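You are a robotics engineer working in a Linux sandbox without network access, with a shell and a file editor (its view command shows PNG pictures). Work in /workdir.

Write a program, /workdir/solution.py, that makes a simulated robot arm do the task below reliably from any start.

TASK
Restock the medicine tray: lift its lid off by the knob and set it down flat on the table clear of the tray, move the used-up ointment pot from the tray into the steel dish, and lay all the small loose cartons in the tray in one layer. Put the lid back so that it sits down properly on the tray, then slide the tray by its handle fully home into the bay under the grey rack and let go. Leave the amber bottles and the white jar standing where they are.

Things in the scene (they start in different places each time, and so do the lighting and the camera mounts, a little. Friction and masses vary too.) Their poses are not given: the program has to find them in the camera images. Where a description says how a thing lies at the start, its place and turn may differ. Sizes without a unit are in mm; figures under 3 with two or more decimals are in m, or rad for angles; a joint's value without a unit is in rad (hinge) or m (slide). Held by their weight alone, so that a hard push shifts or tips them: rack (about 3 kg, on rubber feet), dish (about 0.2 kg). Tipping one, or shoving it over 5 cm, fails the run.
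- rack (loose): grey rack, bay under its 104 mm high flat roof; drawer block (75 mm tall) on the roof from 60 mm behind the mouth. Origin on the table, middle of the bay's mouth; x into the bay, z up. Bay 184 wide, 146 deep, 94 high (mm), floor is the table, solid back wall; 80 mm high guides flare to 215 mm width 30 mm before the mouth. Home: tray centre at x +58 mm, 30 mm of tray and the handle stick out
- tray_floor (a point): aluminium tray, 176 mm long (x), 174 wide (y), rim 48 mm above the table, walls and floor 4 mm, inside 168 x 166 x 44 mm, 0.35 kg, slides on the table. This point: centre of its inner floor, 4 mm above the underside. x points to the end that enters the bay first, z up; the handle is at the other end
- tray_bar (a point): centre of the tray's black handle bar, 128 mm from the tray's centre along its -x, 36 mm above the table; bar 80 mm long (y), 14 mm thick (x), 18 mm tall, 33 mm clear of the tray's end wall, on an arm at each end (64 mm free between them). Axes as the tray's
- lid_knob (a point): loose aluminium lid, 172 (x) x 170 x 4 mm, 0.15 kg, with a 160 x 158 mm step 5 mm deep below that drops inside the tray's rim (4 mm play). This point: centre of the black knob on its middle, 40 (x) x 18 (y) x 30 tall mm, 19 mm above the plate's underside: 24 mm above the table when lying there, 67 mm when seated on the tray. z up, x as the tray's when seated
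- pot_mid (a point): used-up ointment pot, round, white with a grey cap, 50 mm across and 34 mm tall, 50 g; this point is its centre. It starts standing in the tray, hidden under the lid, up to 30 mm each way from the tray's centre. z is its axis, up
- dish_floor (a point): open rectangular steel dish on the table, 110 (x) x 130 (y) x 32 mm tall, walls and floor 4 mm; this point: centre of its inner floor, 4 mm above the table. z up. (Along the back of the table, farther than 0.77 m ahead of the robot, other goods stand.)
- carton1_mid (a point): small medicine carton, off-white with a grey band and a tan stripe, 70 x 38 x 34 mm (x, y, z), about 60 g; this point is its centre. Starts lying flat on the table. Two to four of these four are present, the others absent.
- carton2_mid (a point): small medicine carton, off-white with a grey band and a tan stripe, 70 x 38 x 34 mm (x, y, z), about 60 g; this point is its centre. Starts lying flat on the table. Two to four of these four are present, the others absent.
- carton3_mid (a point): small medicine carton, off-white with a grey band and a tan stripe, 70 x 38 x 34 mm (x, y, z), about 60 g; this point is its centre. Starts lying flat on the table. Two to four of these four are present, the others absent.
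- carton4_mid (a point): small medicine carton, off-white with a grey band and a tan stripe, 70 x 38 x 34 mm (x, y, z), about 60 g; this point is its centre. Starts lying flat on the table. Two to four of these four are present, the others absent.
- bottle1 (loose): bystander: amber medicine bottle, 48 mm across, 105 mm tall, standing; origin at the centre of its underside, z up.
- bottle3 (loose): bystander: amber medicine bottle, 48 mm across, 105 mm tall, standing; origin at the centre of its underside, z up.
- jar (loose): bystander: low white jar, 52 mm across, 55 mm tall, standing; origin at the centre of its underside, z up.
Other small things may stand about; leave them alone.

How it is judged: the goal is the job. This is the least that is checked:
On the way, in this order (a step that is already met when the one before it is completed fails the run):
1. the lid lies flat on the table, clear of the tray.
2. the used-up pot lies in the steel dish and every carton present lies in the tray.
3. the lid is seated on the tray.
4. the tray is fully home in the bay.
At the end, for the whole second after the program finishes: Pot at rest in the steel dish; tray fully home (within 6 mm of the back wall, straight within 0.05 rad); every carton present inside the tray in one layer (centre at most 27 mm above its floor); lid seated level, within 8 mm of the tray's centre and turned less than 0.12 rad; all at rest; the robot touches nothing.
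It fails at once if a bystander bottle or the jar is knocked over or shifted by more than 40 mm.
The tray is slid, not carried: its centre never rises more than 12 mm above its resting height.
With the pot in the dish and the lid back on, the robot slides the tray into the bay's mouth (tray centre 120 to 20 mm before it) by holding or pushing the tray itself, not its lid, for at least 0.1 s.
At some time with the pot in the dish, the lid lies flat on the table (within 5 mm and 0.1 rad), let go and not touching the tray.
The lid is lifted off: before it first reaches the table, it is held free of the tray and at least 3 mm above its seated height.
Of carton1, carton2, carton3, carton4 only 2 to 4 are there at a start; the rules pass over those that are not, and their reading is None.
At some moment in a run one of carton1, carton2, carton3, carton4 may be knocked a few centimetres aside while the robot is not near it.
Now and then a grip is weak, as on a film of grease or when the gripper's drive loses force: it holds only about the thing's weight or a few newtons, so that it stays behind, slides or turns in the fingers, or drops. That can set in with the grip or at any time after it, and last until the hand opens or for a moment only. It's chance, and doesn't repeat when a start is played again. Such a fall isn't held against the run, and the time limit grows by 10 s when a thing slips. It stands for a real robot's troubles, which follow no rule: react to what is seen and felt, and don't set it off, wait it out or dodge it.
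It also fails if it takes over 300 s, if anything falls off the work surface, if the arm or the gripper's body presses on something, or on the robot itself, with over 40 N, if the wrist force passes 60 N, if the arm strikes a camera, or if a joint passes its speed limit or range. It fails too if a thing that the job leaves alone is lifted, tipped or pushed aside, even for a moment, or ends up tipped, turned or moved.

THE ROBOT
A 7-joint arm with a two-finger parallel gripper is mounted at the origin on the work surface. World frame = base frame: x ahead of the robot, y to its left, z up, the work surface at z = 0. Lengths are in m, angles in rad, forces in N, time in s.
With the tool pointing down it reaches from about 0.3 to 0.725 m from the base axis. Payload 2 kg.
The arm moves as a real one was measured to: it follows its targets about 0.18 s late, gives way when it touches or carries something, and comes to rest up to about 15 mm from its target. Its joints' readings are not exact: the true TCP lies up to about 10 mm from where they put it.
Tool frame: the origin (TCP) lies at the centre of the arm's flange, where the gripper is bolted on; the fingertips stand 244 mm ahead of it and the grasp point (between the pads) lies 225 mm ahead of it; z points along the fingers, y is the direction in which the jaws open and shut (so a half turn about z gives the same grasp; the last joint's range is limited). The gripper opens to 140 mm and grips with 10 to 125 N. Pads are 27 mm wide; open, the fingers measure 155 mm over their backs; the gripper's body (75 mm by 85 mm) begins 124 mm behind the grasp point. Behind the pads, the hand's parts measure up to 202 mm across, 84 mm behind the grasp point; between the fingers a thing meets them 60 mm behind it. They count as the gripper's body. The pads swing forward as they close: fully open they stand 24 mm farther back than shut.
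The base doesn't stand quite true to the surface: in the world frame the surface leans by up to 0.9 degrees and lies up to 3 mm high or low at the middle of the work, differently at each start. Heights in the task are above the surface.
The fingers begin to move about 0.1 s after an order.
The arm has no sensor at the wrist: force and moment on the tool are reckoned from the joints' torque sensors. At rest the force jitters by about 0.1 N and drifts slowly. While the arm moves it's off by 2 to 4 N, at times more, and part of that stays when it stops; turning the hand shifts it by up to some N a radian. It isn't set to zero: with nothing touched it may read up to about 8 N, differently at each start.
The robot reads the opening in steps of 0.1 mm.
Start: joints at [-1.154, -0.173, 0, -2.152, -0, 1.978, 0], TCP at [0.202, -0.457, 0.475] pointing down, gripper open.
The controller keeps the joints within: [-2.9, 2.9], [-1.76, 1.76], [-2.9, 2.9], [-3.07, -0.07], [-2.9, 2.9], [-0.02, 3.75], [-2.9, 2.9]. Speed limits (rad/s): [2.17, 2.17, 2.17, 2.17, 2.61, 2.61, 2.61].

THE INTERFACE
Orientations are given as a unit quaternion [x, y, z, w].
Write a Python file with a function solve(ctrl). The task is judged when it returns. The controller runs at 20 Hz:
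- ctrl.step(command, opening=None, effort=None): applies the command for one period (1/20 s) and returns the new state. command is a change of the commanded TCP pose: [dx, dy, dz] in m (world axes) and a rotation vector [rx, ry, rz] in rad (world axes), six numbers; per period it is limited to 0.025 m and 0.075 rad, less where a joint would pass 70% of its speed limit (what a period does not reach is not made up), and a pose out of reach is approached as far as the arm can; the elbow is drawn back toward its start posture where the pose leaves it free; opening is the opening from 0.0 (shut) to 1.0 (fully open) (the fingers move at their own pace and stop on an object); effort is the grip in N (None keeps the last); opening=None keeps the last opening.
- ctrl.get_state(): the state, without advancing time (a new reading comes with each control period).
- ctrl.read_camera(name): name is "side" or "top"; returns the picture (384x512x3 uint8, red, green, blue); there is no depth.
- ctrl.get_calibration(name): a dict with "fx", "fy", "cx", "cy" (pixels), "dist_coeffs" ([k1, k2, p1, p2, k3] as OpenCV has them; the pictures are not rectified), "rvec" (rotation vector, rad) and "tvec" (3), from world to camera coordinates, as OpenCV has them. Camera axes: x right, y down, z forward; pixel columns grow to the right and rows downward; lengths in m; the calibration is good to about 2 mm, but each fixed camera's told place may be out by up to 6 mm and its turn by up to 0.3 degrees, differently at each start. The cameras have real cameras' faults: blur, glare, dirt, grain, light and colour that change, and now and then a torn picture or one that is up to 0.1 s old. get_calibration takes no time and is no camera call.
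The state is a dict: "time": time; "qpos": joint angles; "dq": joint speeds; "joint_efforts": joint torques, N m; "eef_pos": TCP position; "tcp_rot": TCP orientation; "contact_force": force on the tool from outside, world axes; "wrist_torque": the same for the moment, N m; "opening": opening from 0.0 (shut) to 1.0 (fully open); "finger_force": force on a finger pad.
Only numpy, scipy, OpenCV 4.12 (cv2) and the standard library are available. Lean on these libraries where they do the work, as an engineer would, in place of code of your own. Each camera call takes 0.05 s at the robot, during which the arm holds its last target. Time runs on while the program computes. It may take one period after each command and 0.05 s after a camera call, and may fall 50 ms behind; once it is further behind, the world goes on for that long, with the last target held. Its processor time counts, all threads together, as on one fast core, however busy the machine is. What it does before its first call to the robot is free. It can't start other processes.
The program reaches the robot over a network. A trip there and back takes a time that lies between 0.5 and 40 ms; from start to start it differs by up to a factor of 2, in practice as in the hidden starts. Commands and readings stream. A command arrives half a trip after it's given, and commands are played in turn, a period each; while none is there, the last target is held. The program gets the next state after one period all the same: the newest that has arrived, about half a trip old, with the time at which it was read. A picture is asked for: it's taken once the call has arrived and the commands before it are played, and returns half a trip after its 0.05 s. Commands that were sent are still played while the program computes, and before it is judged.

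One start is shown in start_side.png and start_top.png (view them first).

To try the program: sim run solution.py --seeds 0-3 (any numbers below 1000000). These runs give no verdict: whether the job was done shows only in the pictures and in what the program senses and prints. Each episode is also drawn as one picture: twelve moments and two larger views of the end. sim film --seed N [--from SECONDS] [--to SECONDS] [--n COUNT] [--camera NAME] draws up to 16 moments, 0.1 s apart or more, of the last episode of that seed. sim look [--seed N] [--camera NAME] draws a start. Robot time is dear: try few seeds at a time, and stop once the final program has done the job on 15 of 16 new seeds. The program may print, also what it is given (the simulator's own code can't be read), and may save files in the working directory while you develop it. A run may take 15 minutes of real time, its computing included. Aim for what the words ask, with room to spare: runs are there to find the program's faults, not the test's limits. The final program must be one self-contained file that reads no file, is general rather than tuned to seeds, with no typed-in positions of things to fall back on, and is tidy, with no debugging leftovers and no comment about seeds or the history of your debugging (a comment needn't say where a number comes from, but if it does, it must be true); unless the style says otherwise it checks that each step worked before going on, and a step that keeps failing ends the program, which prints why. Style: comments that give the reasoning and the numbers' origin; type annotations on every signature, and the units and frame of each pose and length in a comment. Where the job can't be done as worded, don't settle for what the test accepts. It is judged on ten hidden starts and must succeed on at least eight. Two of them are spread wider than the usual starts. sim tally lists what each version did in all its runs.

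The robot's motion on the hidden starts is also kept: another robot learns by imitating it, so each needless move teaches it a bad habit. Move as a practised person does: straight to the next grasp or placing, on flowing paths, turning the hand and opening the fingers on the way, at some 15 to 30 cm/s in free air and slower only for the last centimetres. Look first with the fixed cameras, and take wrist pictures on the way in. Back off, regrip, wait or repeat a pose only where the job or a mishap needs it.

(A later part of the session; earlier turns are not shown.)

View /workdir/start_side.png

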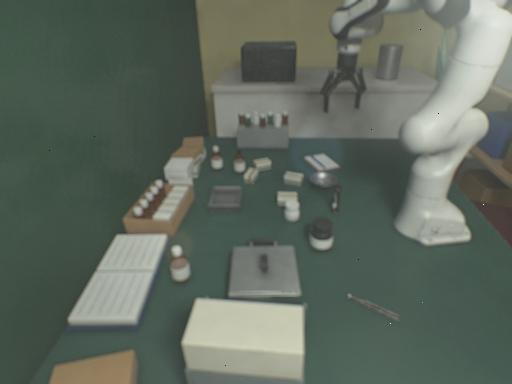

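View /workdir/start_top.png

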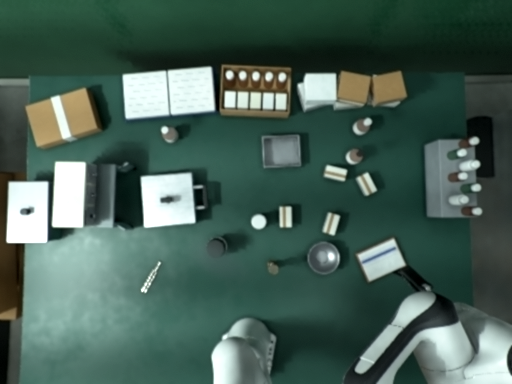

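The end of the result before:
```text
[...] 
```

```bash
cd /workdir && sed -n 298,392p dev/p1.py; cat dev/rec.py dev/pl.py dev/audit.py; ls -lt data/r*.pkl | head -30; sim tally | tail -40
```

```text
        """Masks of the pixels that are not bare table, and of those too bright to tell.

        The table's green shows in its red/green ratio, in shade as well."""
        rgb = cv2.GaussianBlur(self.rgb, (0, 0), 0.8)
        green = np.log((rgb[..., 1] + 12) / (rgb[..., 0] + 12))
        light = np.log(rgb[..., 0] + 12)
        usual = float(np.median(self.camera.flatten(green, TABLE, 0.0)[::3, ::3]))
        bare = green > 0.5 * usual
        # Sheen has no outline, so the table is grown from its green parts through smooth ones.
        smooth = cv2.morphologyEx(cv2.GaussianBlur(light, (0, 0), 0.8), cv2.MORPH_GRADIENT, None) < 0.09
        smooth &= cv2.morphologyEx(green, cv2.MORPH_GRADIENT, None) < 0.12 * usual
        smooth = cv2.erode(smooth.astype(np.uint8), None) > 0
        seeds = cv2.erode(bare.astype(np.uint8), None, iterations=2) > 0
        labels = cv2.connectedComponents(smooth.astype(np.uint8), connectivity=4)[1]
        joined = np.bincount(labels[seeds & smooth], minlength=labels.max() + 1) > 20
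        sheen = cv2.dilate(joined[labels].astype(np.uint8), None) > 0
        # Steel mirrors the green, but is brighter than the table round it.
        around = cv2.medianBlur(rgb[..., 0].astype(np.uint8), 21)
        things = ~(bare | sheen) | (rgb[..., 0] - around > np.minimum(0.22 * (around + 12.0), 20))
        burnt = (around > 200) & (rgb[..., 0] > around - 25.0)
        return (things & ~burnt).astype(np.uint8), burnt.astype(np.uint8)


# ---------------------------------------------------------------- finding the things

LID_SEATED_EDGES = outline(LID, LID_TOP_SEATED)
LID_LYING_EDGES = outline(LID, LID_TOP_LYING)
TRAY_EDGES = outline(TRAY, TRAY[2])
DISH_EDGES = outline(DISH, DISH[2])
CARTON_EDGES = outline(CARTON, CARTON[2])
LAID_CARTON = (CARTON[0], CARTON[1], CARTON[2] + FLOOR)  # its top's sides and height in the tray
LAID_EDGES = outline(CARTON, LAID_CARTON[2])
BLOCK_EDGES = outline(BLOCK, BLOCK[2], BLOCK_FRONT + BLOCK[0] / 2)
RACK_BACK, RACK_SIDE = BLOCK_FRONT + BLOCK[0], BLOCK[1] / 2  # rack frame
# From above the roof's lip shows against the dark bay. The side camera is behind the rack, where
# the block's top merges with its back, whose foot shows against the grey.
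RACK_EDGES = (np.vstack([BLOCK_EDGES, edge((0, -RACK_SIDE, ROOF_Z), (0, RACK_SIDE, ROOF_Z), (-1, 0, 0))]),
              np.vstack([BLOCK_EDGES[BLOCK_EDGES[:, 3] < 1],
                         edge((RACK_BACK, -RACK_SIDE, ROOF_Z), (RACK_BACK, RACK_SIDE, ROOF_Z), (1, 0, 0))]))
COARSE = Grid((0.0, -REACH[1]), (REACH[1] + 0.12, REACH[1]), 0.008)  # enough for the large things
WORK = Grid((0.12, -0.66), (BACK_ROW + 0.01, 0.5), 0.004)  # where a carton may lie


def quality(fit: Fit) -> float:
    """How well a fit explains the picture, 0 to 1; glare accounts for up to 1.7 px of growth."""
    return max(fit.support - 0.4 * max(abs(fit.growth - 0.8) - 0.9, 0.0), 0.0)


def knob_contrast(view: View, pose: Vector, z: float) -> float:
    """How much darker than the plate (0 to 1) the middle of a lid with its top at z looks."""
    plate = patch((0.12, 0.12), 4)
    knob = patch((0.02, 0.004), 3)
    plate_level = view.sample(view.red, to_world(pose, np.insert(plate, 2, z, 1)))
    knob_level = view.sample(view.red, to_world(pose, np.insert(knob, 2, z + 0.02, 1)))
    return float(1 - knob_level.mean() / np.median(plate_level))


def find_lid(top: View, grid: Grid, z: float) -> Fit | None:
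    """The bright square with a dark knob whose top is at height z."""
    yaws = np.linspace(0, np.pi / 2, 14, endpoint=False)
    fits = [top.fit(pose, outline(LID, z)) for pose in top.rectangles(LID, z, grid, 3, yaws)]
    fits = [f for f in fits if quality(f) > 0.55 and knob_contrast(top, f.pose, z) > 0.05]
    return max(fits, key=quality, default=None)


def fit_covered_tray(side: View, guess: Array) -> Fit:
    """The tray with its lid on, in a side picture: the lid's far edge and the tray's other three."""
    toward = to_local(guess, side.camera.place)
    lid_far, tray_far = (edges[:, 3:5] @ toward < -0.7 * np.hypot(*toward) for edges in (LID_SEATED_EDGES, TRAY_EDGES))
    return side.fit(guess, np.vstack([LID_SEATED_EDGES[lid_far], TRAY_EDGES[~tray_far]]), (7, 3, 2))


def align_side_camera(side: View, tray: Array) -> None:
    """Shift the side camera's calibration so that it sees the covered tray where the top one does."""
    places = [(*pose[:2], TRAY[2]) for pose in (tray, fit_covered_tray(side, tray).pose)]
    side.camera.centre += np.diff(side.camera.project(places), axis=0)[0]


def find_fingers(side: View, hand: Array) -> tuple[Array, float] | None:
    """The fingers round the knob, dark against the lid, near a hand pose: the level direction
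    (x, y) across the line of sight, and how far they are from hand in that direction."""
    sight = np.arctan2(*(hand[:2] - side.camera.place[:2])[::-1])
    across, steps = heading(sight + np.pi / 2), np.arange(-0.06, 0.0601, 0.0005)
    points = [(*(hand[:2] + across * s), hand[2] + up) for s in steps for up in (0.006, 0.012, 0.018, 0.024, 0.03)]
    slope = np.gradient(side.sample(side.red, points).reshape(len(steps), -1).mean(1))
    # How wide the two look together depends on the light and on their turn.
    halves = np.arange(0.011, 0.0191, 0.001)[:, None]
    fall, rise = (np.maximum(sign * np.interp(steps + sign * halves, steps, slope, 0, 0), 0) for sign in (-1, 1))
    strength = np.sqrt(fall * rise).max(0)
    return (across, float(steps[strength.argmax()])) if strength.max() > 0.4 else None


def find_rack(top: View, side: View, tray: Array) -> Array:
    """The rack's flat pose, from the top of its drawer block; its mouth faces the tray.



import pickle as _pk, time as _tm, traceback as _tb
_solve = solve
def solve(ctrl):
    np.set_printoptions(precision=4, suppress=True, linewidth=200)
    R = dict(log=[], pics=[], ev=[], cal={n: ctrl.get_calibration(n) for n in ('top', 'side')})
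    st, lk, ln = Arm.step, Job.look, HandEye.learn
    def step(self, target=None):
        st(self, target); R['log'].append((self.target.copy(), self.pose(), self.lateness.copy(), self.trim.copy(), self.rubbing.copy(), self.state, 90 * self.weak))
    def look(self, name, frames=1):
        v = lk(self, name, frames)
        R['pics'].append(dict(name=name, rgb=v.rgb.round().astype('u1'), state=self.arm.state, balls=self.arm.balls(), pose=self.arm.pose(), off=self.eye.offset(self.arm.pose()), centre=v.camera.centre.copy(), hold=self.arm.holding, tray=getattr(self,'tray',None), rack=getattr(self,'rack',None), laid=list(getattr(self,'laid',[]))))
        return v
    def learn(self, row, value, noise):
        R['ev'].append('%.1f learn %s surprise %.1f sd %.1f' % (ctrl.get_state()['time'], np.round(row[::3], 1), 1e3 * (value - row @ self.terms), 1e3 * np.sqrt(row @ self.covariance @ row + noise ** 2))); ln(self, row, value, noise); R['terms'] = self.terms
    lo = Arm.lower; R['low'] = []
    def lower(self, end, *a):
        r = lo(self, end, *a); d = (self.pose() - end) * 1e3
        R['low'].append('%s%s %.0f/%.1f' % ('H' if self.holding else 'e', '!' if r else '', np.hypot(*d[:2]), d[2])); return r
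    Arm.lower = lower
    Arm.step, Job.look, HandEye.learn = step, look, learn
    try: _solve(ctrl)
    except Exception: print(_tb.format_exc())
    finally:
        Arm.step, Job.look, HandEye.learn = st, lk, ln
        Arm.lower = lo; print(' | '.join(R['low'])); p = R['pics'][-1]
        if p['rack'] is not None: print('end', np.round((to_local(p['rack'], p['pose'] + p['off']) - (HOME_X + BAR_X, 0)) * 1e3, 1), round(wrapped(p['pose'][3] + np.pi / 2 - p['rack'][2], np.pi), 3), 'eye', np.round(R.get('terms', 0) * 1e3), 'weak', sorted({int(l[5]['time']) for l in R['log'] if l[6] > 80})[:1])
        name = 'cap_%d.pkl' % (int(abs(R['cal']['top']['tvec'][0]) * 1e9)); _pk.dump(R, open(name, 'wb')); print(name)
import pickle,sys,numpy as np
from plot import plot
d=pickle.load(open(f'data/r{sys.argv[1]}.pkl','rb')); a,b=map(float,sys.argv[2:4]) if len(sys.argv)>2 else (0,999)
L=[l for l in d['log'] if a<=l[5]['time']<=b]; g=lambda k:np.array([l[5][k] for l in L]); c=lambda i:np.array([l[i] for l in L]); t=g('time')
plot(t,[('xy',c(1)[:,:2]),('z',np.c_[c(0)[:,2],c(1)[:,2]]*1e3),('late',c(2)[:,:3]*1e3),('rot',c(2)[:,3:]),('speed',np.linalg.norm(np.gradient(c(1)[:,:3],t,axis=0),axis=1)),('F',g('contact_force')),('op,ff',np.c_[np.minimum(g('opening')*140,90),g('finger_force')])],'/tmp/p.png',H=150)
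import pickle,sys,glob,re
from p1 import *
ims=[]
for s in sys.argv[1:]:
    d=pickle.load(open(f'data/r{s}.pkl','rb')); P=d['pics']; c=Camera(d['cal']['top']); T=[p for p in P if p['name']=='top']
    def crop(p,pt,w,h,k): return cv2.resize(cv2.getRectSubPix(p['rgb'][...,::-1].copy(),(w,h),tuple(c.project([pt])[0])),None,fx=k,fy=k,interpolation=cv2.INTER_CUBIC)
    seat=[p for p in T[4:] if abs(p['pose'][2]+p['off'][2]-.06)<.014 and apart(p['pose'],p['tray'])<.03 and p['laid']] or [T[-1]]
    full=[p for p in T[1:] if p['state']['time']<seat[0]['state']['time']][-1]
    o=np.hstack([crop(T[0],(.47,-.02,0),270,180,1),crop(full,(.47,-.02,0),270,180,1),crop(seat[-1],[*seat[-1]['tray'][:2]-(0,.05),.05],40,60,3),crop(T[-1],(.47,-.02,0),270,180,1)])
    ims.append(cv2.putText(o,s,(3,175),0,.6,(0,255,255),2))
if len(ims)%2: ims.append(ims[0]*0)
cv2.imwrite('/tmp/m1.png',np.vstack([np.hstack(ims[i:i+2]) for i in range(0,len(ims),2)]))
-rw-r--r-- 1 agent agent 26528716 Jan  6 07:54 data/r17.pkl
-rw-r--r-- 1 agent agent 23864291 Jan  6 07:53 data/r10.pkl
-rw-r--r-- 1 agent agent 19506459 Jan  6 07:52 data/r19.pkl
-rw-r--r-- 1 agent agent 16490566 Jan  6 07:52 data/r37.pkl
-rw-r--r-- 1 agent agent 25041112 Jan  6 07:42 data/r24.pkl
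-rw-r--r-- 1 agent agent 18204974 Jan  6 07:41 data/r21.pkl
-rw-r--r-- 1 agent agent 21370905 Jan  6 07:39 data/r8.pkl
-rw-r--r-- 1 agent agent 19571693 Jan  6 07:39 data/r20.pkl
-rw-r--r-- 1 agent agent 19474124 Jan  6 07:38 data/r2.pkl
-rw-r--r-- 1 agent agent 17012358 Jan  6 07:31 data/r15.pkl
-rw-r--r-- 1 agent agent 18245220 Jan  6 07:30 data/r7.pkl
-rw-r--r-- 1 agent agent 18975036 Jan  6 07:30 data/r4.pkl
-rw-r--r-- 1 agent agent 19521945 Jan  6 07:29 data/r6.pkl
-rw-r--r-- 1 agent agent 16421131 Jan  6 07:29 data/r3.pkl
-rw-r--r-- 1 agent agent 17703160 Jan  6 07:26 data/r108.pkl
-rw-r--r-- 1 agent agent 17031565 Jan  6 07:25 data/r107.pkl
-rw-r--r-- 1 agent agent 17728371 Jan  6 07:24 data/r105.pkl
-rw-r--r-- 1 agent agent 18321446 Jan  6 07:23 data/r106.pkl
-rw-r--r-- 1 agent agent 17735799 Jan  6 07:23 data/r103.pkl
-rw-r--r-- 1 agent agent 13255441 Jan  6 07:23 data/r104.pkl
-rw-r--r-- 1 agent agent 20182488 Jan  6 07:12 data/r102.pkl
-rw-r--r-- 1 agent agent 20170253 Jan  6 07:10 data/r101.pkl
-rw-r--r-- 1 agent agent 20138998 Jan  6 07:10 data/r12.pkl
-rw-r--r-- 1 agent agent 17599277 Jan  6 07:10 data/r100.pkl
-rw-r--r-- 1 agent agent 12662209 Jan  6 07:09 data/r18.pkl
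-rw-r--r-- 1 agent agent 21949778 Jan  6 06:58 data/r22.pkl
-rw-r--r-- 1 agent agent 21429302 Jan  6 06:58 data/r11.pkl
-rw-r--r-- 1 agent agent 16404297 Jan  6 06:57 data/r16.pkl
-rw-r--r-- 1 agent agent 13896456 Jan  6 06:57 data/r5.pkl
-rw-r--r-- 1 agent agent 17726227 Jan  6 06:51 data/r9.pkl
version 1, dev/capture.py: 2 runs, on seeds 0-1; peak wrist force 0 N, highest fall 0 mm, largest shift of a thing to be left alone 0 mm
version 2, dev/capture.py: 28 runs, on seeds 2-29; peak wrist force 0 N, highest fall 0 mm, largest shift of a thing to be left alone 0 mm
version 3, dev/exp1.py: 1 runs, on seeds 1; peak wrist force 17 N, highest fall 0 mm, largest shift of a thing to be left alone 0 mm
version 4, dev/recorded.py: 2 runs, on seeds 0-1; peak wrist force 12 N, highest fall 5 mm, largest shift of a thing to be left alone 0 mm
version 5, dev/recorded.py: 3 runs, on seeds 1,9,11; peak wrist force 17 N, highest fall 1 mm, largest shift of a thing to be left alone 0 mm
version 6, dev/recorded.py: 4 runs, on seeds 5,11,16,22; peak wrist force 14 N, highest fall 0 mm, largest shift of a thing to be left alone 0 mm
version 7, dev/recorded.py: 6 runs, on seeds 12,18,100-103; peak wrist force 20 N, highest fall 1 mm, largest shift of a thing to be left alone 0 mm
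version 8, dev/recorded.py: 6 runs, on seeds 103-108; peak wrist force 12 N, highest fall 0 mm, largest shift of a thing to be left alone 0 mm
version 9, dev/recorded.py: 6 runs, on seeds 2-4,6-7,15; peak wrist force 11 N, highest fall 97 mm, largest shift of a thing to be left alone 0 mm
version 10, dev/recorded.py: 6 runs, on seeds 2,8,10,20-21,24; peak wrist force 16 N, highest fall 109 mm, largest shift of a thing to be left alone 49 mm
version 11, dev/capture.py: 40 runs, on seeds 30-69; peak wrist force 0 N, highest fall 0 mm, largest shift of a thing to be left alone 0 mm
version 12, dev/recorded.py: 4 runs, on seeds 10,17,19,37; peak wrist force 21 N, highest fall 76 mm, largest shift of a thing to be left alone 0 mm
The program as it stands hasn't run.
```

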